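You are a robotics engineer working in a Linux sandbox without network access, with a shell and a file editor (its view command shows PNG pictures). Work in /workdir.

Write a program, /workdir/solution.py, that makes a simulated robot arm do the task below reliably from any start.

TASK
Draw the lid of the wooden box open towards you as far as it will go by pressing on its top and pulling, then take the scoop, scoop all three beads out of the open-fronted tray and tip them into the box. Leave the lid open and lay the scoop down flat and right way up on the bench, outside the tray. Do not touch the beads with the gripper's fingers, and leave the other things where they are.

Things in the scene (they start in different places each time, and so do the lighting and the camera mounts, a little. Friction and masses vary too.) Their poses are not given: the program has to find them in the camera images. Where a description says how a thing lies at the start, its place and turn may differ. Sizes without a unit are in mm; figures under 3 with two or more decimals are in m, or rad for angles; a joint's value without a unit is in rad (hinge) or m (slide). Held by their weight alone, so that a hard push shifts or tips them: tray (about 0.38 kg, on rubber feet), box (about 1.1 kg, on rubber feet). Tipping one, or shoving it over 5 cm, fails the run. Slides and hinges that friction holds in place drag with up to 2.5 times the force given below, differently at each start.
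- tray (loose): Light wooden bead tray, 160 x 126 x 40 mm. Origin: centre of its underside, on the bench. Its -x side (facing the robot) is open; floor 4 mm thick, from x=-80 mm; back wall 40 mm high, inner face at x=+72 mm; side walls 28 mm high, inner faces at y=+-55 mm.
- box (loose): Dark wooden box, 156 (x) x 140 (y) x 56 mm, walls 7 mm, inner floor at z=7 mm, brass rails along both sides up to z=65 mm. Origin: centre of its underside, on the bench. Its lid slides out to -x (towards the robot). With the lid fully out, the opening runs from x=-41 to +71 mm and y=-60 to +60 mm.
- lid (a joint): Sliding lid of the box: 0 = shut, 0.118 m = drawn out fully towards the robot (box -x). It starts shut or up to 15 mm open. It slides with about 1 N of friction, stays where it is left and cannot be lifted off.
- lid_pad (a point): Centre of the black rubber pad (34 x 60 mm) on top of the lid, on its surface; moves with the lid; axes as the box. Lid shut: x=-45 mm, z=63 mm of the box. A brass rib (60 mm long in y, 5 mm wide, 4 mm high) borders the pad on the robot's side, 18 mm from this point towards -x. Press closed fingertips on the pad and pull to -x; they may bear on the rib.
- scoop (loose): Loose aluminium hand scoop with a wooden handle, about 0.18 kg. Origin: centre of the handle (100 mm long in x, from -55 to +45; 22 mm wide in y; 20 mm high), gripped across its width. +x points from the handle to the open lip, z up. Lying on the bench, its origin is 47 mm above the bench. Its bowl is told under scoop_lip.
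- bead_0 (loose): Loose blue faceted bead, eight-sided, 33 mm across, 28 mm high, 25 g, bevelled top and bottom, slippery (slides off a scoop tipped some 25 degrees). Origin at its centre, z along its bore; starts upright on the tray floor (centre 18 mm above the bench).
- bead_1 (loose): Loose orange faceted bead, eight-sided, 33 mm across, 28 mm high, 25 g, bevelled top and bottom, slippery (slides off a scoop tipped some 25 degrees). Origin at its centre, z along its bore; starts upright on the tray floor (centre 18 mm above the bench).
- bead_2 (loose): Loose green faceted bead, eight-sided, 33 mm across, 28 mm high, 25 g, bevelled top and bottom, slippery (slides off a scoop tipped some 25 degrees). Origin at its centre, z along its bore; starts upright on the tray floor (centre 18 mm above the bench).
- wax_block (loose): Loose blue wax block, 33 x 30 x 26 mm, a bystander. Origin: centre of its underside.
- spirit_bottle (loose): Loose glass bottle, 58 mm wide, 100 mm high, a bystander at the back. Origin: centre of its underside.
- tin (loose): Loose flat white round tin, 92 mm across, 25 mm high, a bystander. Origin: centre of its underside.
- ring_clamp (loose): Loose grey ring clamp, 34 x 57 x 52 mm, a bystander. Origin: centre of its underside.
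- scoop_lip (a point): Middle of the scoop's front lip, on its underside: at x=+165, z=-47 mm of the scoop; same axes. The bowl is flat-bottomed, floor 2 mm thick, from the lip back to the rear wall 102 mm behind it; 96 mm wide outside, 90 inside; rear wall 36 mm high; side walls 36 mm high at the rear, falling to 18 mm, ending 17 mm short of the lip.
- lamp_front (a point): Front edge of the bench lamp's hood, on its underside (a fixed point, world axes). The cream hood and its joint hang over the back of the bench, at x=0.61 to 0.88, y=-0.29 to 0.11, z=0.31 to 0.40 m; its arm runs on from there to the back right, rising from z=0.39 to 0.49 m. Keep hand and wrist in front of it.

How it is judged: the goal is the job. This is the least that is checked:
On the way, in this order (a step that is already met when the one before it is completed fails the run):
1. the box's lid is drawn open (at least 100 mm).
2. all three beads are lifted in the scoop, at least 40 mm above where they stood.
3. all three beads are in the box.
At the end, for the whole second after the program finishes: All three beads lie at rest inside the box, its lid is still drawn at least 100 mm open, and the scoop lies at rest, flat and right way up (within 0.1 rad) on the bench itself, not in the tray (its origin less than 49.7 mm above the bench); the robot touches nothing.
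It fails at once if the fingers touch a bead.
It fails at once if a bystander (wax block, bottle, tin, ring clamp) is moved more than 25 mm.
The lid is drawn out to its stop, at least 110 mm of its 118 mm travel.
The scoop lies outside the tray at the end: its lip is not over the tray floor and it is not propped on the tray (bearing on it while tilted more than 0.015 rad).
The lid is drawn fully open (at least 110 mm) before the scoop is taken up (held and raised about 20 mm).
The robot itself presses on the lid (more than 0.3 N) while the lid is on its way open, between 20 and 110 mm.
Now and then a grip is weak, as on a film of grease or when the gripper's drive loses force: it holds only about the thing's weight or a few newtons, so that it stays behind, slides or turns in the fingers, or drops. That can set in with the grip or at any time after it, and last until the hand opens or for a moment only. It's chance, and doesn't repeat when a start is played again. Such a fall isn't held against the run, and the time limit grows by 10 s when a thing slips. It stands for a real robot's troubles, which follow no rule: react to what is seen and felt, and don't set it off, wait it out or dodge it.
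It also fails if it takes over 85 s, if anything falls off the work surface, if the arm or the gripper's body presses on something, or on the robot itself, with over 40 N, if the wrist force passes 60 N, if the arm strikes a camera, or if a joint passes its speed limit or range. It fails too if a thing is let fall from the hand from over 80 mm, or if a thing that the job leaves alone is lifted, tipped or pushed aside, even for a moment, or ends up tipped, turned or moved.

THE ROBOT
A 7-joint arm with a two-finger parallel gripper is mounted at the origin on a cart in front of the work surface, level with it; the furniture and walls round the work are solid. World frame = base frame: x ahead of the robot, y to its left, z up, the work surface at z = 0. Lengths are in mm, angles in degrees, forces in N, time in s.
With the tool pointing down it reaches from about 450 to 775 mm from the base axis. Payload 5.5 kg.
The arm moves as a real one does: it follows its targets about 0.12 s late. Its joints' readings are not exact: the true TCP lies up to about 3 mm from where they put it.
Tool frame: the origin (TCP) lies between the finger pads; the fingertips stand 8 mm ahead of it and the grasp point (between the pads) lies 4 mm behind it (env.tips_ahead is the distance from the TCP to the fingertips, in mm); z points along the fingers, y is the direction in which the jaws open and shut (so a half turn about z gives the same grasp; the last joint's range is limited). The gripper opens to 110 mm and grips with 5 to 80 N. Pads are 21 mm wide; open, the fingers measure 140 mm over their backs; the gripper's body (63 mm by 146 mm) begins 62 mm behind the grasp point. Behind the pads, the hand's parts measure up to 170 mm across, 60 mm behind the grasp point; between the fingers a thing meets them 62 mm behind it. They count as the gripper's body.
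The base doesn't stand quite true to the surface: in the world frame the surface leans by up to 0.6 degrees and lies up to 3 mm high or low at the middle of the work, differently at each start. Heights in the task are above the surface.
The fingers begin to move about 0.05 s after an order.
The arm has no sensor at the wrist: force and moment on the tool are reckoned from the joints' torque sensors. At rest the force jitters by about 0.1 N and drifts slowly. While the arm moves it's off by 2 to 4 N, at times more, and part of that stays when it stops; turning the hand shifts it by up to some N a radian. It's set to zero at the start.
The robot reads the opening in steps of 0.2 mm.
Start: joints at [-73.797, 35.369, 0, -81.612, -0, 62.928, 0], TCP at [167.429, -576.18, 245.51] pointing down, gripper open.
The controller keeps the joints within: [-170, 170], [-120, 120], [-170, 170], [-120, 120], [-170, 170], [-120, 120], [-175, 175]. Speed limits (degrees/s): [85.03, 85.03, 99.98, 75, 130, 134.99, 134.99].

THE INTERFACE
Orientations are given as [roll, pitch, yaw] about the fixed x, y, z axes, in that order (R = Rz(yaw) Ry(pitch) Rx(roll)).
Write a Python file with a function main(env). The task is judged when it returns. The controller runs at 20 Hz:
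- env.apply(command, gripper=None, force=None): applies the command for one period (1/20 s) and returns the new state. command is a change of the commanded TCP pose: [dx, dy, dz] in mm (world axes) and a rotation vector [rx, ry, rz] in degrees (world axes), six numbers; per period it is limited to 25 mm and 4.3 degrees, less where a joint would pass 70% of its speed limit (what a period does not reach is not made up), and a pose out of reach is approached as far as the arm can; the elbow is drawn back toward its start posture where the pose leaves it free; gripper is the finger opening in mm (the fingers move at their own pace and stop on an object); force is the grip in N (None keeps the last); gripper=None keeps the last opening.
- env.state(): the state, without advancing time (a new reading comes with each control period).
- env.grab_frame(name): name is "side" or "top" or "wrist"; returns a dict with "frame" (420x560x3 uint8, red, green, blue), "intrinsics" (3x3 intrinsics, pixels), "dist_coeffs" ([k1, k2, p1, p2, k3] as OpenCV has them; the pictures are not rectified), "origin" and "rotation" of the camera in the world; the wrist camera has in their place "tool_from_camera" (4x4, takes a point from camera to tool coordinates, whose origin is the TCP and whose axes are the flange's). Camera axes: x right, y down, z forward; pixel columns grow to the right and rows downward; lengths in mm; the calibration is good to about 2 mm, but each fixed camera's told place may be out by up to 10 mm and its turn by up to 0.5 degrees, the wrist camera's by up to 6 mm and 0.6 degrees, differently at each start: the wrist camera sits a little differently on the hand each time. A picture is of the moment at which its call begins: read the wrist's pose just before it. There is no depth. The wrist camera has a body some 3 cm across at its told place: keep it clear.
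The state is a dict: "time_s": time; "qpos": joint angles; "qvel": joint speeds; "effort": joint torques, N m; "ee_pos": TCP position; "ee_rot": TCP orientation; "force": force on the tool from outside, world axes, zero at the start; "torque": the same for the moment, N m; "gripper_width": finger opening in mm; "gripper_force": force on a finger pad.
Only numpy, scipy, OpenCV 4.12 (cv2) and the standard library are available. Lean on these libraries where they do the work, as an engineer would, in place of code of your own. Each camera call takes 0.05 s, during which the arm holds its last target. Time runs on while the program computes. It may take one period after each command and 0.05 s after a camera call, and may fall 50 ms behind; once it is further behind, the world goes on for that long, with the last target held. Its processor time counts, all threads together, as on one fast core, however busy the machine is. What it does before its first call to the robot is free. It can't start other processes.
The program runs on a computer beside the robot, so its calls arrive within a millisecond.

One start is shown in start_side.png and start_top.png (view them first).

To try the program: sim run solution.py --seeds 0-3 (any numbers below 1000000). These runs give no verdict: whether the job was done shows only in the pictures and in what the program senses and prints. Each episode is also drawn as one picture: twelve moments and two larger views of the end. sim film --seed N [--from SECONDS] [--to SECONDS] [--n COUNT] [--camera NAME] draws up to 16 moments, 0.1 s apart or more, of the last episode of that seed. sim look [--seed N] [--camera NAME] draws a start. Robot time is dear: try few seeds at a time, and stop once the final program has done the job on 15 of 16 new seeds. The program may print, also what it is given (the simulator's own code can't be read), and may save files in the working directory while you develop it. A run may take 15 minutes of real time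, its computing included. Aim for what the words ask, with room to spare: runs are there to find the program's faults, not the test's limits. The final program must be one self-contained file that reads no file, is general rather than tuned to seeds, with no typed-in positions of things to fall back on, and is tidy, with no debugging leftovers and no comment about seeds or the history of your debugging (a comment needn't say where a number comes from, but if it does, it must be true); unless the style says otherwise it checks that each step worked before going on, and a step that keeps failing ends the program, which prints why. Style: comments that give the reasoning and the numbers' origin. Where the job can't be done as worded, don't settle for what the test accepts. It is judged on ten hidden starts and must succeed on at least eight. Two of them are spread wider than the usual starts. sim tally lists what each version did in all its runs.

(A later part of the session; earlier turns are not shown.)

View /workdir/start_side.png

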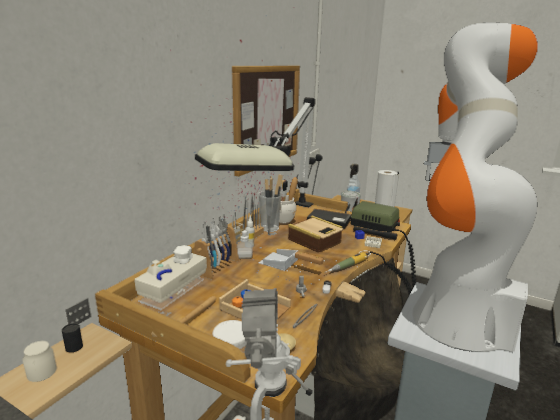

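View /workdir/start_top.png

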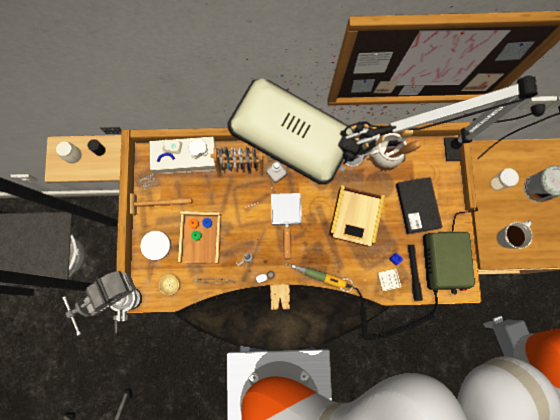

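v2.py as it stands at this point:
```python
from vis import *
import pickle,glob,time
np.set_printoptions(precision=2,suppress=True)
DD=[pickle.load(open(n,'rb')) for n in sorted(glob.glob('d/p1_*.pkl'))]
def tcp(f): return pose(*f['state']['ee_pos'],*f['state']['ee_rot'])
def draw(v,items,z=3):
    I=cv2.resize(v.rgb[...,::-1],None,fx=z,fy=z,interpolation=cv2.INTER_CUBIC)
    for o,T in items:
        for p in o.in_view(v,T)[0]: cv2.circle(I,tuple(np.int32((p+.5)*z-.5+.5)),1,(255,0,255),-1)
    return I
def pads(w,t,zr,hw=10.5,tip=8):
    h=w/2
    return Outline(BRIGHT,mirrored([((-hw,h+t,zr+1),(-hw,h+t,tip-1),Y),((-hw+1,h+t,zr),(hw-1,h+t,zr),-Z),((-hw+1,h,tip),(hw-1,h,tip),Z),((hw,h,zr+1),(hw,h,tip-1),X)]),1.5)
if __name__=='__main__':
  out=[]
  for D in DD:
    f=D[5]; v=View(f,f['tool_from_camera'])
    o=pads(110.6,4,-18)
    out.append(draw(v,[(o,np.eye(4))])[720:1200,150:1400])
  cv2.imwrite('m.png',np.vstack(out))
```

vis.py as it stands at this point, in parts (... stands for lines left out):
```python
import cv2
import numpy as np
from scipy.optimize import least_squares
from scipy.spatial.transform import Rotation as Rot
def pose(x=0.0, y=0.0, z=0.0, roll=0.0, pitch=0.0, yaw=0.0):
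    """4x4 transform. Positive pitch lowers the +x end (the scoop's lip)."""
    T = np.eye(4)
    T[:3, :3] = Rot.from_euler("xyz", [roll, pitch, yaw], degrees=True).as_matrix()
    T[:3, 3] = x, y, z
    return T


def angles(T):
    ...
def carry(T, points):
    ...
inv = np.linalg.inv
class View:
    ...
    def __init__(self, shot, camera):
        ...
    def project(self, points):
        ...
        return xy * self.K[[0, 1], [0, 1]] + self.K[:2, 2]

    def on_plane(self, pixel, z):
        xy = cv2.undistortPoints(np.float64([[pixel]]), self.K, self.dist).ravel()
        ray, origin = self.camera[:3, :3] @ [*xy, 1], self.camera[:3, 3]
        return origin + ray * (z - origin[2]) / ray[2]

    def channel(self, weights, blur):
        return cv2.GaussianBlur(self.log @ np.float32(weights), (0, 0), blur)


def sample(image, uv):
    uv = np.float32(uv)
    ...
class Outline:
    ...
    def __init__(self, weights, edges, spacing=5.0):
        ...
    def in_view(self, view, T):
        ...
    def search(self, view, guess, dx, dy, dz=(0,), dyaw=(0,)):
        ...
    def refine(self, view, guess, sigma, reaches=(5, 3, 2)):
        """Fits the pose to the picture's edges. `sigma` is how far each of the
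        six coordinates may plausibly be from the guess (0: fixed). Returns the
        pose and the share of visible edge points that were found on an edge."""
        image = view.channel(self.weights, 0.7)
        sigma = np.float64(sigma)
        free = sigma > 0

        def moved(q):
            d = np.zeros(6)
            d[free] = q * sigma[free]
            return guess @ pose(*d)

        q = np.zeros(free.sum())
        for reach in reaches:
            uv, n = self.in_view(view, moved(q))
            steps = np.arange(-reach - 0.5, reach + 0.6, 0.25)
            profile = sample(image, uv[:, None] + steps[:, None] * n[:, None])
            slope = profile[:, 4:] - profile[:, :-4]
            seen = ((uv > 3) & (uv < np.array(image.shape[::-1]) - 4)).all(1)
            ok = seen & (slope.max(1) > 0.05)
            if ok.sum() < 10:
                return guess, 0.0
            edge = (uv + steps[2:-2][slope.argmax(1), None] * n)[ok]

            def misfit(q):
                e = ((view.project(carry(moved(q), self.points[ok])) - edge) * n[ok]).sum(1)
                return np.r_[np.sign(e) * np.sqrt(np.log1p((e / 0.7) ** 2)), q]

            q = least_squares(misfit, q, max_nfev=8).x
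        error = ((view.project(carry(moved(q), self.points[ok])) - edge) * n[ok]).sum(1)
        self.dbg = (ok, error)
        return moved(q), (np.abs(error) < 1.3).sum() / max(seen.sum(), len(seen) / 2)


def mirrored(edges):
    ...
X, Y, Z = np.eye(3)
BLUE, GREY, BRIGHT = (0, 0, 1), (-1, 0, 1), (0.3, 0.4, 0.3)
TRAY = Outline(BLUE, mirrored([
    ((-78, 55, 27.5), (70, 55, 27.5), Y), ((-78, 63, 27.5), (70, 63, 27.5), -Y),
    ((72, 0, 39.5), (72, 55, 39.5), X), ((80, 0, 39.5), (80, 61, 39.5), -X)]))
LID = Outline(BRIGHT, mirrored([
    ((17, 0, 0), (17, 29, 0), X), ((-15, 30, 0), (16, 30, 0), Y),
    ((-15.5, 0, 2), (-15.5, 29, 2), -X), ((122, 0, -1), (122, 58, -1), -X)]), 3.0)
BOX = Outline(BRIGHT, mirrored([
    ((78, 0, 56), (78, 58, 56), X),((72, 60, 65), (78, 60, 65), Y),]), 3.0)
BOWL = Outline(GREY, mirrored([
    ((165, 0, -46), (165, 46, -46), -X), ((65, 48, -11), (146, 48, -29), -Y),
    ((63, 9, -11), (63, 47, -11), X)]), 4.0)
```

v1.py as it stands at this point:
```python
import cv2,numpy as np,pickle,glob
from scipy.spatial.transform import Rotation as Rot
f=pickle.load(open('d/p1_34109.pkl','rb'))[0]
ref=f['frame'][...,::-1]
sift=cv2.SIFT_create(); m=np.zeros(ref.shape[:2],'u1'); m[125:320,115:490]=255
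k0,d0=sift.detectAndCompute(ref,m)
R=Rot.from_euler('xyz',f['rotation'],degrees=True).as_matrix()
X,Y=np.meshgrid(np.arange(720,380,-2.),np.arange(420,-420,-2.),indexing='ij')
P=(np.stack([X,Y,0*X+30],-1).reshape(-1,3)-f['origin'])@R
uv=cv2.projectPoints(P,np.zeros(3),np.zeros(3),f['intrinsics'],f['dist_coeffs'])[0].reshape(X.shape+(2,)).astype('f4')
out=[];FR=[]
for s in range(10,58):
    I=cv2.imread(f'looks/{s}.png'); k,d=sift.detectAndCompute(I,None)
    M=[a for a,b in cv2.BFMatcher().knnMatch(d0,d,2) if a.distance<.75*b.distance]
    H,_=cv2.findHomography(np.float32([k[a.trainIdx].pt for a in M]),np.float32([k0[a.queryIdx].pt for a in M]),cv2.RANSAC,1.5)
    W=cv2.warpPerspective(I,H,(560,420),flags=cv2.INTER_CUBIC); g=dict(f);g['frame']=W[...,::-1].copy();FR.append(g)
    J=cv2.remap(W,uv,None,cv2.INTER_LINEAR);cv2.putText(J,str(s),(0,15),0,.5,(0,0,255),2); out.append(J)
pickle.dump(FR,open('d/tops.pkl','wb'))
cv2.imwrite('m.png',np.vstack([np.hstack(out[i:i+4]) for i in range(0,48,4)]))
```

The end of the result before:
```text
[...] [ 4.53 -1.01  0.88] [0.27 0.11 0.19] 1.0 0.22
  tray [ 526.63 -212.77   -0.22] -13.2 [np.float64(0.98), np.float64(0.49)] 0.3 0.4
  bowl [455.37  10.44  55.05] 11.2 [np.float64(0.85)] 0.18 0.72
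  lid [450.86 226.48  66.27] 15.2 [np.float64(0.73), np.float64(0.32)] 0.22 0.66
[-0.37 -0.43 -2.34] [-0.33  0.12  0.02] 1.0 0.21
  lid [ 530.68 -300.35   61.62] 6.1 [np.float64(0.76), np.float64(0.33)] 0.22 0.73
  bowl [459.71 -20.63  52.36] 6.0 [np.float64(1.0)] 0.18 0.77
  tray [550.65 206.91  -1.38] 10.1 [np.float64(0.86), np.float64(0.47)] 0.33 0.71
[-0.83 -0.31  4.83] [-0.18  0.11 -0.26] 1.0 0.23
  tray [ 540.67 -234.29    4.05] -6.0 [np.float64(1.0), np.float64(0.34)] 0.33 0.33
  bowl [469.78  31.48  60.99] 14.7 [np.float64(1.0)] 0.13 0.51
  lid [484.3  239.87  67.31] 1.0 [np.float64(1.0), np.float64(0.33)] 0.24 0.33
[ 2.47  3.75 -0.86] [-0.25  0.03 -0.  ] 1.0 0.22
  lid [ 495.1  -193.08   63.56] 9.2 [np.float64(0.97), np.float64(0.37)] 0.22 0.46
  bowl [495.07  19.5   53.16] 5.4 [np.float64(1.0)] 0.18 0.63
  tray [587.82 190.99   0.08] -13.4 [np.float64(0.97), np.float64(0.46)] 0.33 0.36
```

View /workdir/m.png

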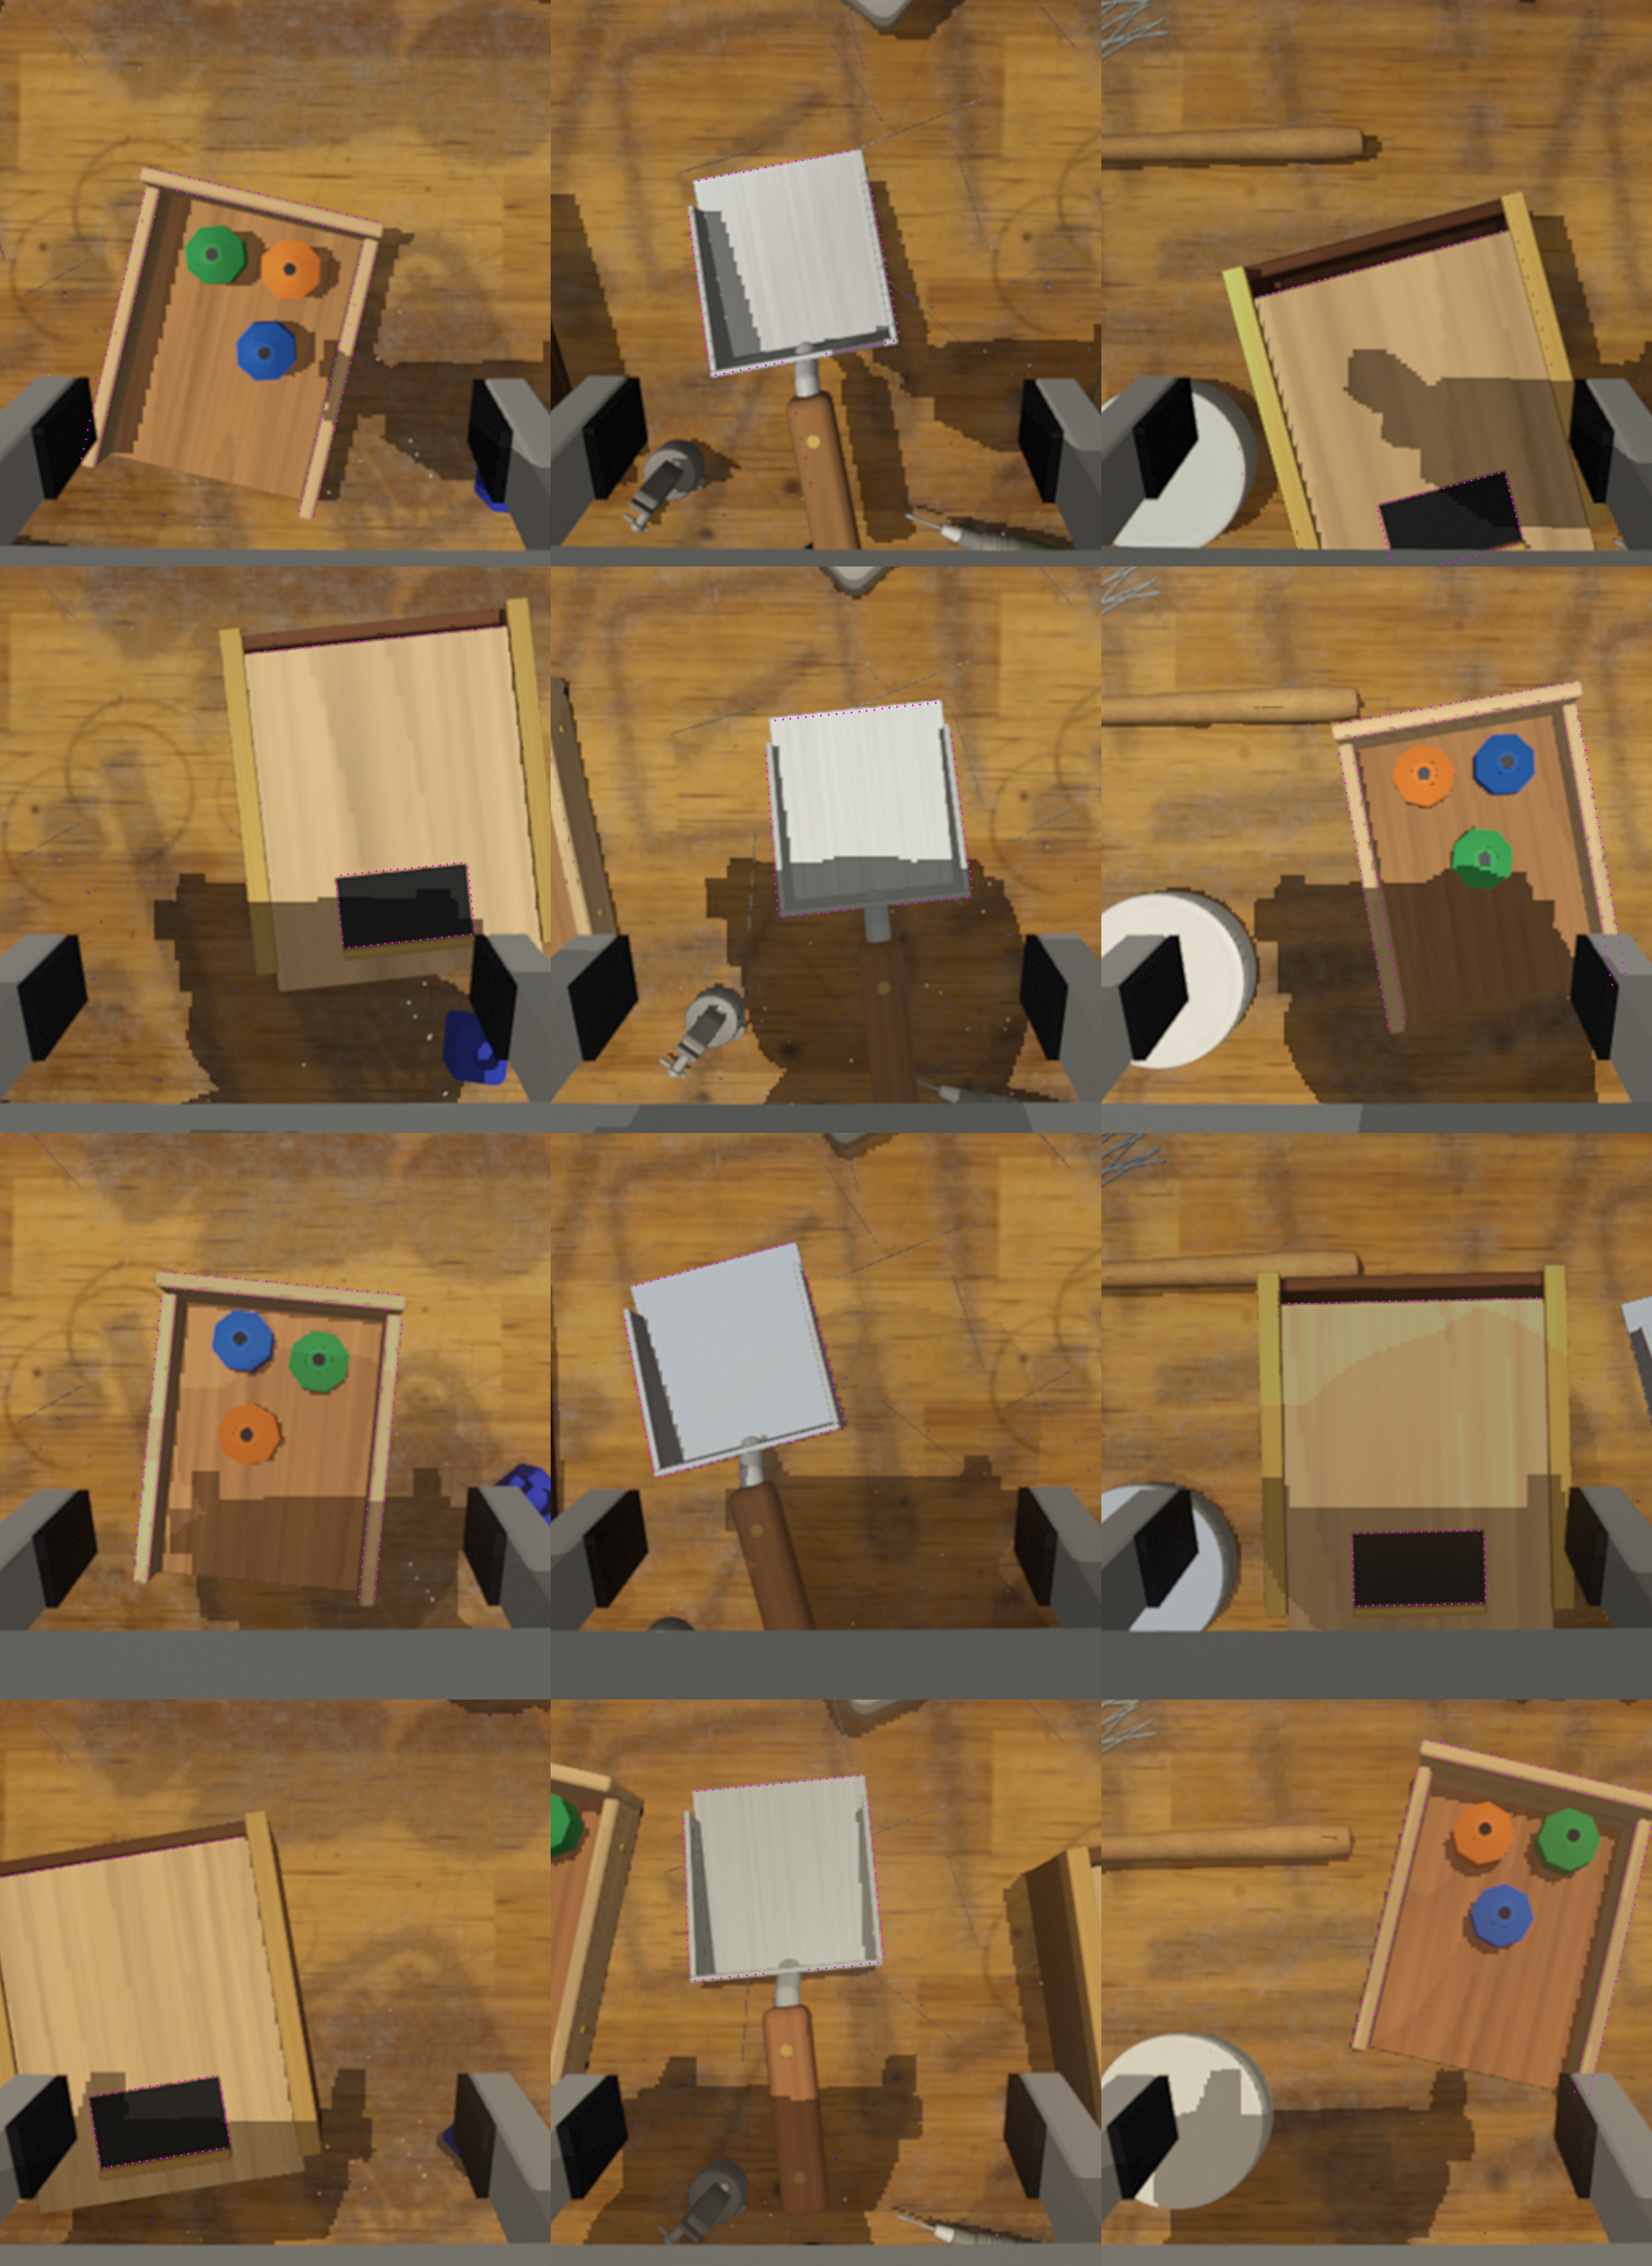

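```bash
cd /workdir; python3 - <<'E'
s=open('vis.py').read()
s=s.replace("image = view.channel(self.weights, 0.7)","image = cv2.GaussianBlur(np.exp(view.log @ np.float32(self.weights)), (0, 0), 0.7)")
s=s.replace("ok = seen & (slope.max(1) > 0.05)","ok = seen & (slope.max(1) > 0.05 * profile.mean(1))")
s=s.replace('''    def channel(self''','''    def spot(self, weights, plane, xs, ys, inner, outer):
        """Finds the place on a plane where a disc of radius `inner` stands out
        most from all sides at distance `outer`. Returns it with its contrast."""
        step = xs[1] - xs[0]
        grid = np.stack(np.meshgrid(xs, ys, [0.0], indexing="ij"), -1)[:, :, 0]
        image = sample(self.log @ np.float32(weights), self.project(carry(plane, grid)))
        r = round(inner / step)
        disc = np.float32(cv2.getStructuringElement(cv2.MORPH_ELLIPSE, (2 * r + 1, 2 * r + 1)))
        centre = cv2.filter2D(image, -1, disc / disc.sum())
        soft = cv2.GaussianBlur(image, (0, 0), 3 / step)
        index = np.float32(np.indices(image.shape)[::-1].transpose(1, 2, 0))
        around = np.sort([sample(soft, index + outer / step * np.array([np.cos(a), np.sin(a)]))
                          for a in np.arange(12) * np.pi / 6], 0)
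        contrast = centre - around[-4:].mean(0)
        k = np.unravel_index(contrast.argmax(), contrast.shape)
        return grid[k], contrast[k]

    def channel(self''')
open('vis.py','w').write(s)
E
cat > v4.py <<'E'
from v2 import *
import itertools
r=np.arange(-8,8.1,1)
def cal(f,o):
    v=View(f,f['tool_from_camera'])
    T=o.search(v,np.eye(4),r,r,r[::2]); T,q=o.refine(v,T,[3,3,3,.4,.4,.4])
    return T,q,o.dbg[1]
res=[]
for t,zr,hw in itertools.product([2.75,3,3.25,3.5],[-16,-17,-18,-19,-20],[10.25,10.5,10.75]):
    o=pads(110.6,t,zr,hw); e=np.concatenate([cal(D[i],o)[2] for D in DD for i in (4,)])
    res.append((np.mean(np.minimum(e**2,2))**.5,t,zr,hw))
res.sort();print(res[:5])
o=pads(110.6,*res[0][1:])
def bowl(xr,w): return Outline(GREY, mirrored([((165, 0, -46), (165, 46, -46), -X), ((65, w, -11), (146, w, -29), -Y),((xr, 9, -11), (xr, 47, -11), X)]), 4.0)
BE={'blue':(-.5,-.5,1),'green':(-.5,1,-.5),'orange':(1,-.5,-.5)}
for k,D in enumerate(DD):
    T,q,e=cal(D[4],o);print(T[:3,3],angles(T),round(q,2),e.std().round(2))
    mount=inv(T)@D[4]['tool_from_camera']
    for i,y in ((3,-230),(4,0),(5,230)):
        v=View(D[i],tcp(D[i])@mount); R=np.arange(-75,76,2.5); Yw=np.arange(-30,31,2.5)
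        for nm,m,g in ([(f'bowl{xr}',bowl(xr,48),pose(470,0,47)) for xr in (63,61,60)] if i==4 else [('tray',TRAY,pose(550,y,0)),('lid',LID,pose(490,y,63))]):
            T=m.search(v,g,R,R,dyaw=Yw); T,q=m.refine(v,T,[5,5,4,0,0,3])
            if q>.6:print(' ',nm,T[:3,3],angles(T)[2].round(1),round(q,2),m.dbg[1].std().round(2))
            if q>.6 and nm=='tray':
                print([v.spot(w,T@pose(z=20),np.arange(-80,80,1.5),np.arange(-60,60,1.5),12,22) for w in BE.values()])
out=[]
for f in pickle.load(open('d/tops.pkl','rb')):
    v=View(f,pose(*f['origin'],*f['rotation'])); xs=np.arange(380,700,3.);ys=np.arange(-420,420,3.)
    a=[v.spot(w,pose(z=z),xs,ys,i,o) for w,z,i,o in (((0,0,-1),63,14,42),((-1,0,1.5),15,50,82),(BE['green'],20,12,24))]
    I=v.rgb[...,::-1].copy()
    for (p,c),col in zip(a,((0,0,255),(255,0,0),(255,0,255))): cv2.circle(I,tuple(np.int32(v.project(p+[0,0,30]))),5,col,2)
    out.append(I[165:285,150:430]);print(np.round([c for p,c in a],2),end=' ')
cv2.imwrite('m.png',np.vstack([np.hstack(out[i:i+6]) for i in range(0,48,6)]))
E
python3 v4.py
```

View /workdir/m.png

```text
[(np.float64(0.2250263070744647), 3, -18, 10.25), (np.float64(0.2608292017306055), 2.75, -19, 10.5), (np.float64(0.27803476523154813), 3.25, -18, 10.25), (np.float64(0.2892221020778432), 3, -18, 10.5), (np.float64(0.29337107490612996), 2.75, -18, 10.5)]
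[ 4.64 -0.99  1.21] [0.31 0.07 0.16] 1.0 0.22
  tray [ 526.68 -212.52    0.03] -13.2 0.97 0.38
[(array([  1., -18.,   0.]), np.float32(1.455081)), (array([44.5, 19.5,  0. ]), np.float32(0.60002625)), (array([ 47.5, -22.5,   0. ]), np.float32(0.31209177))]
  bowl63 [455.25  10.8   54.79] 11.1 0.78 0.82
  bowl61 [455.45  11.23  54.02] 10.9 1.0 0.41
  bowl60 [455.91  11.71  52.39] 10.9 1.0 0.3
  lid [450.71 226.03  65.54] 15.2 0.83 0.44
[-0.28 -0.41 -2.1 ] [-0.25  0.13 -0.01] 1.0 0.23
  lid [ 530.38 -299.96   61.92] 6.1 1.0 0.34
  bowl63 [459.79 -20.25  51.74] 6.0 0.99 0.78
  bowl61 [461.63 -20.11  51.22] 6.0 1.0 0.55
  bowl60 [462.18 -20.02  49.76] 6.0 1.0 0.34
  tray [550.83 207.02  -1.63] 10.1 0.85 0.76
[(array([ 49., -21.,   0.]), np.float32(1.310984)), (array([ 1. , -1.5,  0. ]), np.float32(0.5948652)), (array([49. , 22.5,  0. ]), np.float32(0.33481866))]
[-0.65 -0.29  5.17] [-0.13  0.12 -0.26] 1.0 0.2
  tray [ 540.8  -234.24    4.64] -6.0 0.98 0.33
[(array([52. , 19.5,  0. ]), np.float32(1.1957587)), (array([ 44.5, -22.5,   0. ]), np.float32(0.5409826)), (array([ 2.5, 10.5,  0. ]), np.float32(0.3468395))]
  bowl63 [470.15  31.4   59.84] 15.1 0.95 0.58
  bowl61 [470.95  33.1   57.56] 14.6 1.0 0.4
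  bowl60 [471.48  33.97  55.61] 14.5 0.92 0.64
  lid [484.13 239.92  67.31] 1.1 1.0 0.32
[ 2.58  3.86 -0.63] [-0.08  0.08 -0.17] 1.0 0.21
  lid [ 495.18 -192.99   64.35] 9.1 1.0 0.25
  bowl63 [494.1   20.04  52.59] 5.2 0.72 0.89
  bowl61 [495.99  20.37  51.82] 5.2 1.0 0.39
  bowl60 [496.65  20.6   50.48] 5.2 1.0 0.25
  tray [587.95 191.18  -0.16] -13.5 0.97 0.34
[(array([5.5, 1.5, 0. ]), np.float32(1.1126575)), (array([ 55. , -22.5,   0. ]), np.float32(0.46559346)), (array([44.5, 22.5,  0. ]), np.float32(0.2591868))]
[0.63 1.44 0.61] [0.71 1.62 0.92] [0.98 1.59 0.89] [0.68 1.48 0.64] [0.92 1.68 0.91] [0.63 1.44 0.56] [0.7  1.61 0.89] [0.59 1.71 0.74] [0.83 1.77 0.91] [0.64 1.51 0.86] [0.75 1.58 0.67] [0.71 1.52 0.55] [0.98 1.65 0.88] [0.73 1.7  0.92] [0.84 1.46 0.83] [0.61 1.54 0.7 ] [0.71 1.54 0.71] [0.69 1.53 0.92] [0.7  1.61 0.85] [0.73 1.78 0.92] [0.61 1.43 0.69] [0.74 1.67 0.82] [0.89 1.62 0.92] [0.85 1.63 0.88] [0.62 1.4  0.52] [0.68 1.48 0.57] [0.74 1.54 0.68] [0.84 1.78 0.87] [0.71 1.6  0.74] [0.74 1.63 0.87] [0.74 1.47 0.72] [0.66 1.42 0.72] [0.62 1.47 0.68] [0.78 1.75 0.81] [0.74 1.71 0.91] [0.69 1.78 0.91] [0.83 1.64 0.85] [0.72 1.64 0.92] [0.7  1.73 0.86] [0.73 1.58 0.72] [0.75 1.63 0.88] [0.74 1.67 0.92] [0.89 1.72 0.84] [0.72 1.67 0.92] [0.55 1.35 0.6 ] [0.72 1.74 0.92] [0.83 1.6  0.94] [0.71 1.7  0.94]
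```

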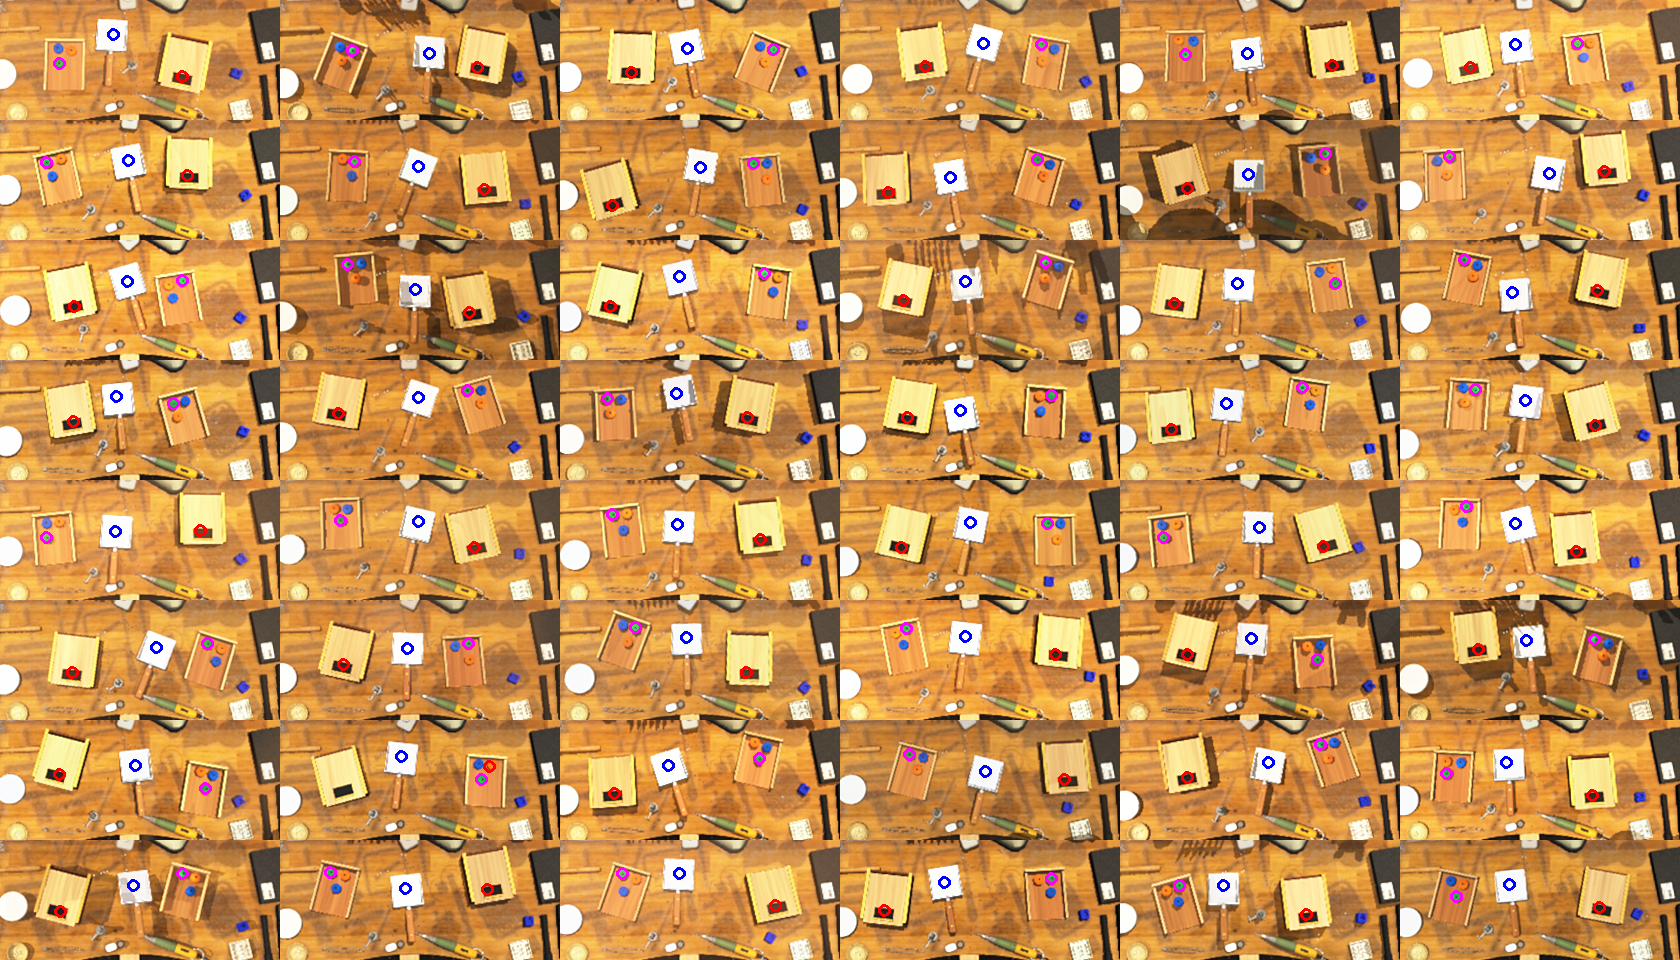

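```bash
cd /workdir; cat > solution.py <<'E'
import cv2
import numpy as np
from scipy.optimize import least_squares
from scipy.spatial.transform import Rotation as Rot


class Failure(Exception):
    """A step that cannot be completed."""


# ------------------------------------------------------------------ poses
def pose(x=0.0, y=0.0, z=0.0, roll=0.0, pitch=0.0, yaw=0.0):
    """4x4 transform. Positive pitch lowers the +x end (the scoop's lip)."""
    T = np.eye(4)
    T[:3, :3] = Rot.from_euler("xyz", [roll, pitch, yaw], degrees=True).as_matrix()
    T[:3, 3] = x, y, z
    return T


def coords(T):
    """The six arguments of pose() that give T."""
    return np.r_[T[:3, 3], Rot.from_matrix(T[:3, :3]).as_euler("xyz", degrees=True)]


def carry(T, points):
    return np.asarray(points, float) @ T[:3, :3].T + T[:3, 3]


def raised(T, dz):
    return pose(z=dz) @ T


inv = np.linalg.inv
X, Y, Z = np.eye(3)


def span(half, step):
    return np.arange(-half, half + step / 2, step)


# ------------------------------------------------------------------ vision
def mix(r, g, b):
    return lambda log: log @ np.float32([r, g, b])


def darkness(log):
    return -log.max(-1)


BRIGHT, PALE, GREY, UNRED = mix(0.3, 0.4, 0.3), mix(0, 0, 1), mix(-1, 0, 1), mix(-1, 1, 0)
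SILVER = mix(-1, 0, 1.5)
BEAD_COLOURS = {"blue": mix(-0.5, -0.5, 1), "green": mix(-0.5, 1, -0.5), "orange": mix(1, -0.5, -0.5)}


def sample(image, uv):
    return cv2.remap(image, np.float32(uv), None, cv2.INTER_LINEAR, borderMode=cv2.BORDER_REPLICATE)


class View:
    def __init__(self, shot, camera):
        self.K, self.dist = shot["intrinsics"], shot["dist_coeffs"]
        self.camera = camera
        self.log = np.log(shot["frame"].astype(np.float32) + 6)

    def project(self, points):
        p = carry(inv(self.camera), points)
        xy = p[..., :2] / np.maximum(p[..., 2:], 1.0)
        xy = xy * (1 + self.dist[0] * (xy ** 2).sum(-1, keepdims=True))
        return xy * self.K[[0, 1], [0, 1]] + self.K[:2, 2]

    def spot(self, colour, plane, xs, ys, inner, outer):
        step = xs[1] - xs[0]
        pad = int(outer / step) + 2
        wide = [np.arange(-pad, len(v) + pad) * step + v[0] for v in (xs, ys)]
        grid = np.stack(np.meshgrid(*wide, [0.0], indexing="ij"), -1)[:, :, 0]
        image = sample(colour(self.log), self.project(carry(plane, grid)))
        r = round(inner / step)
        disc = np.float32(cv2.getStructuringElement(cv2.MORPH_ELLIPSE, (2 * r + 1, 2 * r + 1)))
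        centre = cv2.filter2D(image, -1, disc / disc.sum())
        soft = cv2.GaussianBlur(image, (0, 0), 3 / step)
        index = np.float32(np.indices(image.shape)[::-1].transpose(1, 2, 0))
        around = np.sort([sample(soft, index + outer / step * np.array([np.cos(a), np.sin(a)]))
                          for a in np.arange(12) * np.pi / 6], 0)
        contrast = (centre - around[-4:].mean(0))[pad:-pad, pad:-pad]
        i, j = np.unravel_index(contrast.argmax(), contrast.shape)
        return np.array([xs[i], ys[j], 0.0]), contrast[i, j]


class Outline:
    def __init__(self, colour, half_edges, spacing):
        self.colour = colour
        rows = []
        for a, b, high in half_edges:
            a, b = np.float64(a), np.float64(b)
            length = np.linalg.norm(b - a)
            n = max(3, int(length / spacing))
            rows += [[a + (i + 0.5) / n * (b - a), (b - a) / length, high] for i in range(n)]
        rows = np.float64(rows)
        self.points, self.along, self.high = np.r_[rows, rows * [1, -1, 1]].transpose(1, 0, 2)

    def in_view(self, view, T):
        uv = view.project(carry(T, self.points))
        tangent = view.project(carry(T, self.points + self.along)) - uv
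        side = view.project(carry(T, self.points + self.high)) - uv
        n = tangent[:, ::-1] * [1, -1]
        n *= np.sign((n * side).sum(1, keepdims=True)) / (np.linalg.norm(n, axis=1, keepdims=True) + 1e-9)
        return uv, n

    def search(self, view, guess, turns, dx, dy=(0,), dz=(0,)):
        image = cv2.GaussianBlur(self.colour(view.log), (0, 0), 2.0)
        gx, gy = (cv2.Sobel(image, cv2.CV_32F, i, 1 - i, scale=1 / 8) for i in (1, 0))
        grid = np.stack(np.meshgrid(dx, dy, dz), -1).reshape(-1, 3).astype(np.float32)
        best_score, best = -np.inf, guess
        for turn in turns:
            T = guess @ turn
            uv, n = np.float32(self.in_view(view, T))
            points = carry(T, self.points)
            per_mm = np.float32([view.project(points + guess[:3, i]) - uv for i in range(3)])
            at = uv + (grid @ per_mm.reshape(3, -1)).reshape(len(grid), -1, 2)
            across = sample(gx, at) * n[:, 0] + sample(gy, at) * n[:, 1]
            score = np.clip(across, -0.02, 0.06).mean(1)
            k = score.argmax()
            if score[k] > best_score:
                best_score, best = score[k], guess @ pose(*grid[k]) @ turn
        return best

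    def refine(self, view, guess, sigma, reaches=(5, 3, 2)):
        image = cv2.GaussianBlur(np.exp(self.colour(view.log)), (0, 0), 0.7)
        sigma = np.float64(sigma)
        free = sigma > 0

        def moved(q):
            d = np.zeros(6)
            d[free] = q * sigma[free]
            return guess @ pose(*d)

        def error(q):
            return ((view.project(carry(moved(q), self.points[ok])) - edge) * n[ok]).sum(1)

        def misfit(q):
            e = error(q) / 0.7
            return np.r_[np.sign(e) * np.sqrt(np.log1p(e ** 2)), q]

        q = np.zeros(free.sum())
        for reach in reaches:
            uv, n = self.in_view(view, moved(q))
            steps = span(reach + 0.5, 0.25)
            profile = sample(image, uv[:, None] + steps[:, None] * n[:, None])
            slope = profile[:, 4:] - profile[:, :-4]
            seen = ((uv > 3) & (uv < np.array(image.shape[::-1]) - 4)).all(1)
            ok = seen & (slope.max(1) > 0.03 * profile.mean(1))
            if ok.sum() < 10:
                return guess, 0.0
            edge = (uv + steps[2:-2][slope.argmax(1), None] * n)[ok]
            q = least_squares(misfit, q, max_nfev=8).x
        return moved(q), (np.abs(error(q)) < 1.3).sum() / max(seen.sum(), len(seen) / 2)


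TRAY = Outline(PALE, [((-78, 55, 27.5), (70, 55, 27.5), Y), ((-78, 63, 27.5), (70, 63, 27.5), -Y),
                      ((72, 0, 39.5), (72, 55, 39.5), X), ((80, 0, 39.5), (80, 61, 39.5), -X)], 5)
LID = Outline(BRIGHT, [((17, 0, 0), (17, 29, 0), X), ((-15, 30, 0), (16, 30, 0), Y),
                       ((-15.5, 0, 2), (-15.5, 29, 2), -X), ((122, 0, -1), (122, 58, -1), -X)], 3)
BOX_BACK = Outline(UNRED, [((78, 0, 56), (78, 58, 56), X)], 2)
BOWL = Outline(GREY, [((165, 0, -46), (165, 46, -46), -X), ((65, 48, -11), (146, 48, -29), -Y),
                      ((60, 9, -11), (60, 47, -11), X)], 4)


def finger_pads(opening):
    y, w = opening / 2, 10.3
    return Outline(BRIGHT, [((w, y + 3, 17), (w, y + 3, -7), Y), ((-9, y + 3, 18), (9, y + 3, 18), Z),
                            ((-9, y, -8), (9, y, -8), -Z), ((-w, y, 17), (-w, y, -7), -X)], 1.5)


# ------------------------------------------------------------------ the arm
DT = 0.05
HAND_IN_TOOL = pose(pitch=180)
WRIST = np.array([0, 0, 275.5])
SHOULDER = np.array([0, 0, 360.0])
MIN_REACH = 418.0


def reach(hand):
    return np.linalg.norm(carry(hand, WRIST) - SHOULDER)


def within_reach(hand):
    w = carry(hand, WRIST) - SHOULDER
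    radius = np.hypot(w[0], w[1])
    short = np.sqrt(max(MIN_REACH ** 2 - w[2] ** 2, 0)) - radius
    return pose(*(w[:2] / radius * max(short, 0))) @ hand


class Arm:
    def __init__(self, env):
        self.env = env
        self.state = env.state()
        self.target = self.hand()
        self.mount_fix = np.eye(4)
        self.opening, self.grip = None, None

    def hand(self):
        return pose(*self.state["ee_pos"], *self.state["ee_rot"]) @ HAND_IN_TOOL

    def step(self, hand):
        turn = Rot.from_matrix(hand[:3, :3] @ self.target[:3, :3].T).as_rotvec(degrees=True)
        command = np.r_[hand[:3, 3] - self.target[:3, 3], turn]
        self.state = self.env.apply(command, gripper=self.opening, force=self.grip)
        self.target = hand

    def wait(self, seconds):
        forces = []
        for _ in range(round(seconds / DT)):
            self.step(self.target)
            forces.append(self.state["force"])
        return np.mean(forces, 0)

    def settle(self):
        for _ in range(20):
            self.step(self.target)
            if np.abs(self.state["qvel"]).max() < 0.5:
                break

    def path(self, goals, frame, speed, turn_rate, ramp):
        """Hand poses, one per period, that take `frame` through the goals."""
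        knots = np.array([coords(T) for T in [self.target @ frame, *goals]])
        legs = np.diff(knots, axis=0)
        times = np.r_[0, np.cumsum(np.max([np.linalg.norm(legs[:, :3], axis=1) / speed,
                                           np.linalg.norm(legs[:, 3:], axis=1) / turn_rate], 0) + 1e-6)]
        ticks = np.arange(0, times[-1] + DT, DT)
        rows = np.array([np.interp(ticks, times, k) for k in knots.T]).T
        rows = np.array([coords(within_reach(pose(*r) @ inv(frame)) @ frame) for r in rows])
        window = np.hanning(round(ramp / DT) + 2)[1:-1]
        padded = np.pad(rows, ((len(window) - 1,) * 2, (0, 0)), "edge")
        smooth = np.array([np.convolve(c, window / window.sum(), "valid") for c in padded.T]).T
        return [pose(*r) @ inv(frame) for r in smooth[1:]]

    def move(self, *goals, frame=np.eye(4), speed=300, turn_rate=50, ramp=0.5):
        for attempt in range(3):
            for hand in self.path(goals, frame, speed, turn_rate, ramp):
                self.step(hand)
            self.settle()
            off = np.abs(coords(inv(self.target) @ self.hand()))
            if off[:3].max() < 1.0 and off[3:].max() < 0.3:
                return
            print("resync", off)
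            self.target, goals = self.hand(), goals[-1:]
        raise Failure("the arm does not reach its goal")

    def touch(self, depth, limit, speed=10):
        zero = self.wait(0.15)
        for _ in range(int(depth / speed / DT)):
            self.step(raised(self.target, -speed * DT))
            if self.state["force"][2] - zero[2] > limit:
                self.target_at_touch = self.hand()
                return zero
        raise Failure("no touch")

    def look(self):
        self.state = self.env.state()
        hand = self.hand()
        shot = self.env.grab_frame("wrist")
        return View(shot, hand @ self.mount_fix @ inv(HAND_IN_TOOL) @ shot["tool_from_camera"])

    def calibrate(self):
        view, hand = self.look(), self.hand()
        pads = finger_pads(self.state["gripper_width"])
        T = pads.search(view, hand, [np.eye(4)], span(8, 1), span(8, 1), span(8, 2))
        T, quality = pads.refine(view, T, [3, 3, 3, 0.3, 0.3, 0.3])
        if quality < 0.7:
            raise Failure("pads")
        self.mount_fix = inv(T) @ hand
        print("mount", coords(self.mount_fix), quality)


LIP = pose(165, 0, -47)
TIPS = pose(z=-8)


def yaws(half):
    return [pose(yaw=a) for a in span(half, 2.5)]


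class Job:
    def __init__(self, env):
        self.env, self.arm = env, Arm(env)

    def hover(self, x, y, yaw=0.0, z=160):
        self.arm.move(pose(x, y, z, yaw=yaw) @ pose(-55, 0, 0, pitch=-15))

    def survey(self):
        shot = self.env.grab_frame("top")
        view = View(shot, pose(*shot["origin"], *shot["rotation"]))
        xs, ys = np.arange(380, 700, 3.0), span(420, 3)
        self.pad_spot = view.spot(darkness, pose(z=63), xs, ys, 14, 42)[0]
        self.bowl_spot = view.spot(SILVER, pose(z=15), xs, ys, 50, 82)[0]
        self.bead_spot = view.spot(BEAD_COLOURS["green"], pose(z=20), xs, ys, 12, 24)[0]

    def find(self, outline, guess, half, name):
        view = self.arm.look()
        T = outline.search(view, guess, yaws(35), span(half, 2.5), span(half, 2.5))
        T, quality = outline.refine(view, T, [5, 5, 4, 0, 0, 3])
        print(name, coords(T), quality)
        if quality < 0.6:
            raise Failure(name)
        return view, T

    def lid_opening(self, view, lid):
        box = lid @ pose(45 + 59, 0, -63)
        box = BOX_BACK.search(view, box, [np.eye(4)], span(65, 1))
        box, quality = BOX_BACK.refine(view, box, [3, 0, 0, 0, 0, 0])
        opening = (inv(lid) @ box)[0, 3] - 45
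        print("opening", opening, quality)
        return box, opening

    def open_lid(self):
        arm = self.arm
        x, y, _ = self.pad_spot
        self.hover(x + 45, y, z=190)
        arm.calibrate()
        view, lid = self.find(LID, pose(x, y, 63), 40, "lid")
        box, opening = self.lid_opening(view, lid)
        arm.opening, arm.grip = 0, 40
        end = lid @ pose(opening - 130)
        leans = sorted((3 * p + abs(r), p, r) for p in range(16) for r in range(-22, 23, 2))
        lean = next(pose(roll=r, pitch=p) for _, p, r in leans
                    if reach(end @ pose(roll=r, pitch=p) @ inv(TIPS)) > MIN_REACH)
        print("lean", coords(lean))
        low = 15 * abs(lean[2, 1]) + 10.5 * abs(lean[2, 0])
        arm.move(lid @ pose(3, 0, low + 40) @ lean, lid @ pose(3, 0, low + 7) @ lean, frame=TIPS)
        zero = arm.touch(16, 2.0)
        arm.wait(0.4)
        print("touch", coords(arm.target @ TIPS)[2] - low - lid[2, 3], arm.state["force"] - zero)
        pull = -lid[:3, 0]
        travel = 0
        while travel < 135 - opening:
            f = arm.state["force"] - zero
            v = min(40, 5 + travel * 4) if travel < 108 - opening else 10
            dz = np.clip((f[2] - 3.0) * 0.03, -0.2, 0.2)
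            arm.step(pose(*(pull * v * DT + Z * dz)) @ arm.target)
            travel += v * DT
            if -f @ pull > 7:
                break
        print("travel", travel, f)
        arm.move(pose(*(-pull * 3 + Z * 30)) @ arm.target, ramp=0.3)
        arm.opening = 110
        b = coords(box @ pose(-50))
        self.hover(b[0], b[1], b[5], z=230)
        view, lid = self.find(LID, box @ pose(-163, 0, 63), 15, "lid")
        self.box, opening = self.lid_opening(view, lid)

    def find_tray(self):
        x, y, _ = self.bead_spot
        self.hover(x - 30, y)
        view, self.tray = self.find(TRAY, pose(x - 30, y), 65, "tray")
        self.beads = [view.spot(c, self.tray @ pose(z=20), span(70, 1.5), span(45, 1.5), 12, 22)
                      for c in BEAD_COLOURS.values()]
        print(self.beads)

    def in_hand(self):
        view, hand = self.arm.look(), self.arm.hand()
        T, quality = BOWL.refine(view, hand @ self.held, [3, 1, 3, 1, 3, 1])
        print("held", coords(inv(self.held) @ inv(hand) @ T), quality)

    def take_scoop(self):
        arm = self.arm
        x, y, _ = self.bowl_spot
        self.hover(x - 20, y, z=130)
        view, bowl = self.find(BOWL, pose(x - 112, y, 47), 65, "bowl")
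        z = (self.tray[2, 3] + self.box[2, 3]) / 2 + 47
        self.scoop, q = BOWL.refine(view, raised(bowl, z - bowl[2, 3]), [5, 5, 0, 0, 0, 3])
        print(coords(self.scoop), q)
        lean = next(p for p in range(-14, 20)
                    if reach(self.scoop @ pose(30, pitch=p) @ pose(z=-4)) > MIN_REACH + 2
                    and reach(self.tray @ pose(20, 0, 4, pitch=5) @ inv(LIP) @ pose(30, pitch=p) @ pose(z=-4)) > MIN_REACH)
        print("lean", lean)
        grasp = pose(30, pitch=lean) @ pose(z=-4)
        arm.opening = 48
        arm.move(raised(self.scoop @ grasp, 50), self.scoop @ grasp)
        self.held = inv(grasp)
        self.in_hand()
        arm.opening, arm.grip = 0, 80
        arm.wait(0.7)
        print("width", arm.state["gripper_width"], arm.state["gripper_force"])
        self.in_hand()
        arm.move(raised(arm.target, 30), speed=100)
        self.in_hand()

    def scoop_beads(self):
        arm, lip = self.arm, self.held @ LIP
        start = min(p[0] for p, _ in self.beads) - 28

        def at(x, z, tilt):
            return next(T for T in (self.tray @ pose(x, 0, z, pitch=t) for t in np.arange(tilt, 30, 0.25))
                        if reach(T @ inv(lip)) > MIN_REACH)

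        print("entry", coords(at(start, 4, 5)))
        arm.move(raised(arm.target @ lip, 40), at(start, 70, 5), at(start, 12, 5), frame=lip, speed=250)
        self.in_hand()
        zero = arm.touch(18, 1.5, 8)
        arm.wait(0.4)
        z = (inv(self.tray) @ arm.target @ lip)[2, 3]
        print("touch", z, arm.state["force"] - zero)
        self.in_hand()
        x = start
        while x < 75:
            f = arm.state["force"] - zero
            v = 30 if x < 60 else 10
            x += v * DT
            z += np.clip((f[2] - 0.8) * 0.03, -0.2, 0.2)
            arm.step(at(x, z, 5) @ inv(lip))
            if -f @ self.tray[:3, 0] > 5:
                break
        print("slid", x, z, f)
        arm.wait(0.2)
        self.in_hand()
        arm.move(self.tray @ pose(x - 1, 0, z + 1, pitch=0), self.tray @ pose(x - 4, 0, z + 16, pitch=-7),
                 self.tray @ pose(x - 8, 0, 60, pitch=-7), frame=lip, speed=60, turn_rate=15)
        self.in_hand()

    def pour(self):
        arm, lip = self.arm, self.held @ LIP
        here = coords(arm.target @ lip)
        here[2] = 125
        arm.move(pose(*here), self.box @ pose(-15, 0, 125, pitch=-7), self.box @ pose(-20, 0, 85, pitch=0), frame=lip, speed=200, ramp=0.7)
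        self.in_hand()
        tilt = next(t for t in range(36, 10, -1)
                    if (w := carry(self.box @ pose(-25, 0, 64, pitch=t) @ inv(lip), WRIST))[0] < 528 or w[1] > 195)
        print("tilt", tilt)
        arm.move(self.box @ pose(-25, 0, 72, pitch=12), self.box @ pose(-25, 0, 64, pitch=tilt), frame=lip, turn_rate=20)
        arm.wait(0.6)
        self.in_hand()

    def lay_down(self):
        arm, lip = self.arm, self.held @ LIP
        arm.move(self.box @ pose(-25, 0, 100, pitch=5), raised(self.scoop @ LIP, 100), raised(self.scoop @ LIP, 5), frame=lip, speed=250)
        self.in_hand()
        arm.touch(12, 2.0)
        arm.wait(0.2)
        print("down", coords(arm.target @ self.held) - coords(self.scoop))
        arm.opening = 48
        arm.wait(0.6)
        arm.move(raised(arm.target, 80))
        b = coords(self.box)
        arm.opening = 110
        self.hover(b[0], b[1], b[5], z=200)
        view = arm.look()
        print([view.spot(c, self.box @ pose(15, 0, 25), span(48, 1.5), span(51, 1.5), 12, 22) for c in BEAD_COLOURS.values()])


def main(env):
    job = Job(env)
    try:
        for step in (job.survey, job.open_lid, job.find_tray, job.take_scoop, job.scoop_beads, job.pour, job.lay_down):
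            print(f"[{env.state()['time_s']:.1f}] {step.__name__}")
            step()
    except Failure as why:
        print("Stopped:", why)
E
cat > tail.py <<'E'

# ---- dev harness
import pickle as _pk, sys as _sys
np.set_printoptions(precision=2, suppress=True, linewidth=200)
_main = main
class _Env:
    def __init__(s, env): s.env=env; s.log=[]; s.shots=[]; s.tips_ahead=env.tips_ahead
    def state(s): return s.env.state()
    def apply(s, c, gripper=None, force=None):
        st=s.env.apply(c, gripper=gripper, force=force)
        f=_sys._getframe(1); names=[]
        while f and len(names)<5: names.append(f.f_code.co_name); f=f.f_back
        s.log.append((st,np.array(c),names)); return st
    def grab_frame(s, n):
        st=s.env.state(); f=s.env.grab_frame(n); s.shots.append(dict(f,state=st,name=n)); return f
def main(env):
    e=_Env(env)
    try: _main(e)
    finally:
        tag='%d'%abs(e.shots[0]['origin'][0]*1000)
        print('tag',tag,'t=%.1f'%env.state()['time_s'],'q4min %.1f q6min %.1f'%(min(l[0]['qpos'][3] for l in e.log),min(l[0]['qpos'][5] for l in e.log)))
        _pk.dump((e.log,e.shots),open(f'/workdir/d/r_{tag}.pkl','wb'))
E
cat > go.sh <<'E'
cat solution.py tail.py > dev.py; sim run dev.py --seeds $1
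E
sh go.sh 1
```

```text
seed 1: ran (46.82 s, 0.42 s of it while the program computed)
  peaks (forces smoothed over 0.04 s; joint_speed as a share of its limit): {'wrist_N': 35.33, 'joint_speed': 0.7}
  printed:
    [0.0] survey
    [0.1] open_lid
    mount [ 2.54 -3.85 -0.58 -0.17  0.01 -0.16] 1.0
    lid [ 494.55 -193.34   64.48    0.      0.      9.14] 1.0
    opening 7.836777425453931 0.46551724137931033
    lean [0. 0. 0. 0. 0. 0.]
    touch -1.9999999999999858 [-2.91  4.06 36.28]
    travel 119.39512556032 [ 8.94 -0.37  1.89]
    lid [ 384.54 -211.44   65.24    0.      0.      9.19] 1.0
    opening 116.81288355725462 1.0
    [12.9] find_tray
    tray [588.46 190.74   0.56   0.     0.   -13.64] 0.9876543209876543
    [(array([5., 3., 0.]), np.float32(1.2365205)), (array([ 54.5, -24. ,   0. ]), np.float32(0.47736165)), (array([45.5, 22.5,  0. ]), np.float32(0.2726754))]
    [15.3] take_scoop
    bowl [496.07  21.06  49.65   0.     0.     5.06] 1.0
    [496.25  21.16  48.4    0.     0.     5.  ] 1.0
    lean -14
    held [ 0.14 -0.83  0.23  0.6   0.02  0.05] 1.0
    width 21.538 79.99863266944885
    held [ 0.12 -0.39  0.51  0.52  0.06 -0.06] 1.0
    held [ 0.13 -0.49  0.36  0.56  0.05 -0.03] 1.0
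    [19.3] scoop_beads
    entry [566.11 196.17   4.56   0.     5.   -13.64]
    held [ 0.34 -0.54  1.11  0.41  0.31  0.  ] 1.0
    touch 4.400000000000006 [-1.05  0.95  5.24]
    held [ 0.4  -0.38  1.14  0.44  0.08 -0.1 ] 0.9875
    slid 75.0 4.825443801846501 [-3.82  1.31  0.06]
    held [-0.05 -0.24 -2.1  -0.23 -1.75  0.03] 0.725
    held [-0.14 -0.22 -1.28  0.13 -0.83 -0.04] 0.7375
    [29.9] pour
    resync [20.24 34.49  4.78  0.52  0.35  1.74]
    held [-0.04 -0.13 -2.74  0.21 -1.77 -0.12] 0.725
    tilt 34
    held [ 0.52 -0.32  1.29  0.08  0.75  0.12] 0.9125
    [38.2] lay_down
    held [ 0.18 -0.5   0.46  0.49  0.58  0.03] 1.0
    down [-0.  0.  0.  0.  0. -0.]
    [(array([-1.5,  0. ,  0. ]), np.float32(1.0788242)), (array([ 18., -33.,   0.]), np.float32(0.5550743)), (array([18., 36.,  0.]), np.float32(0.24565136))]
    tag 341090 t=45.5 q4min -119.9 q6min 12.4
seed 1 drawn, picture: /workdir/pics/film_6_1.png
1 run
```

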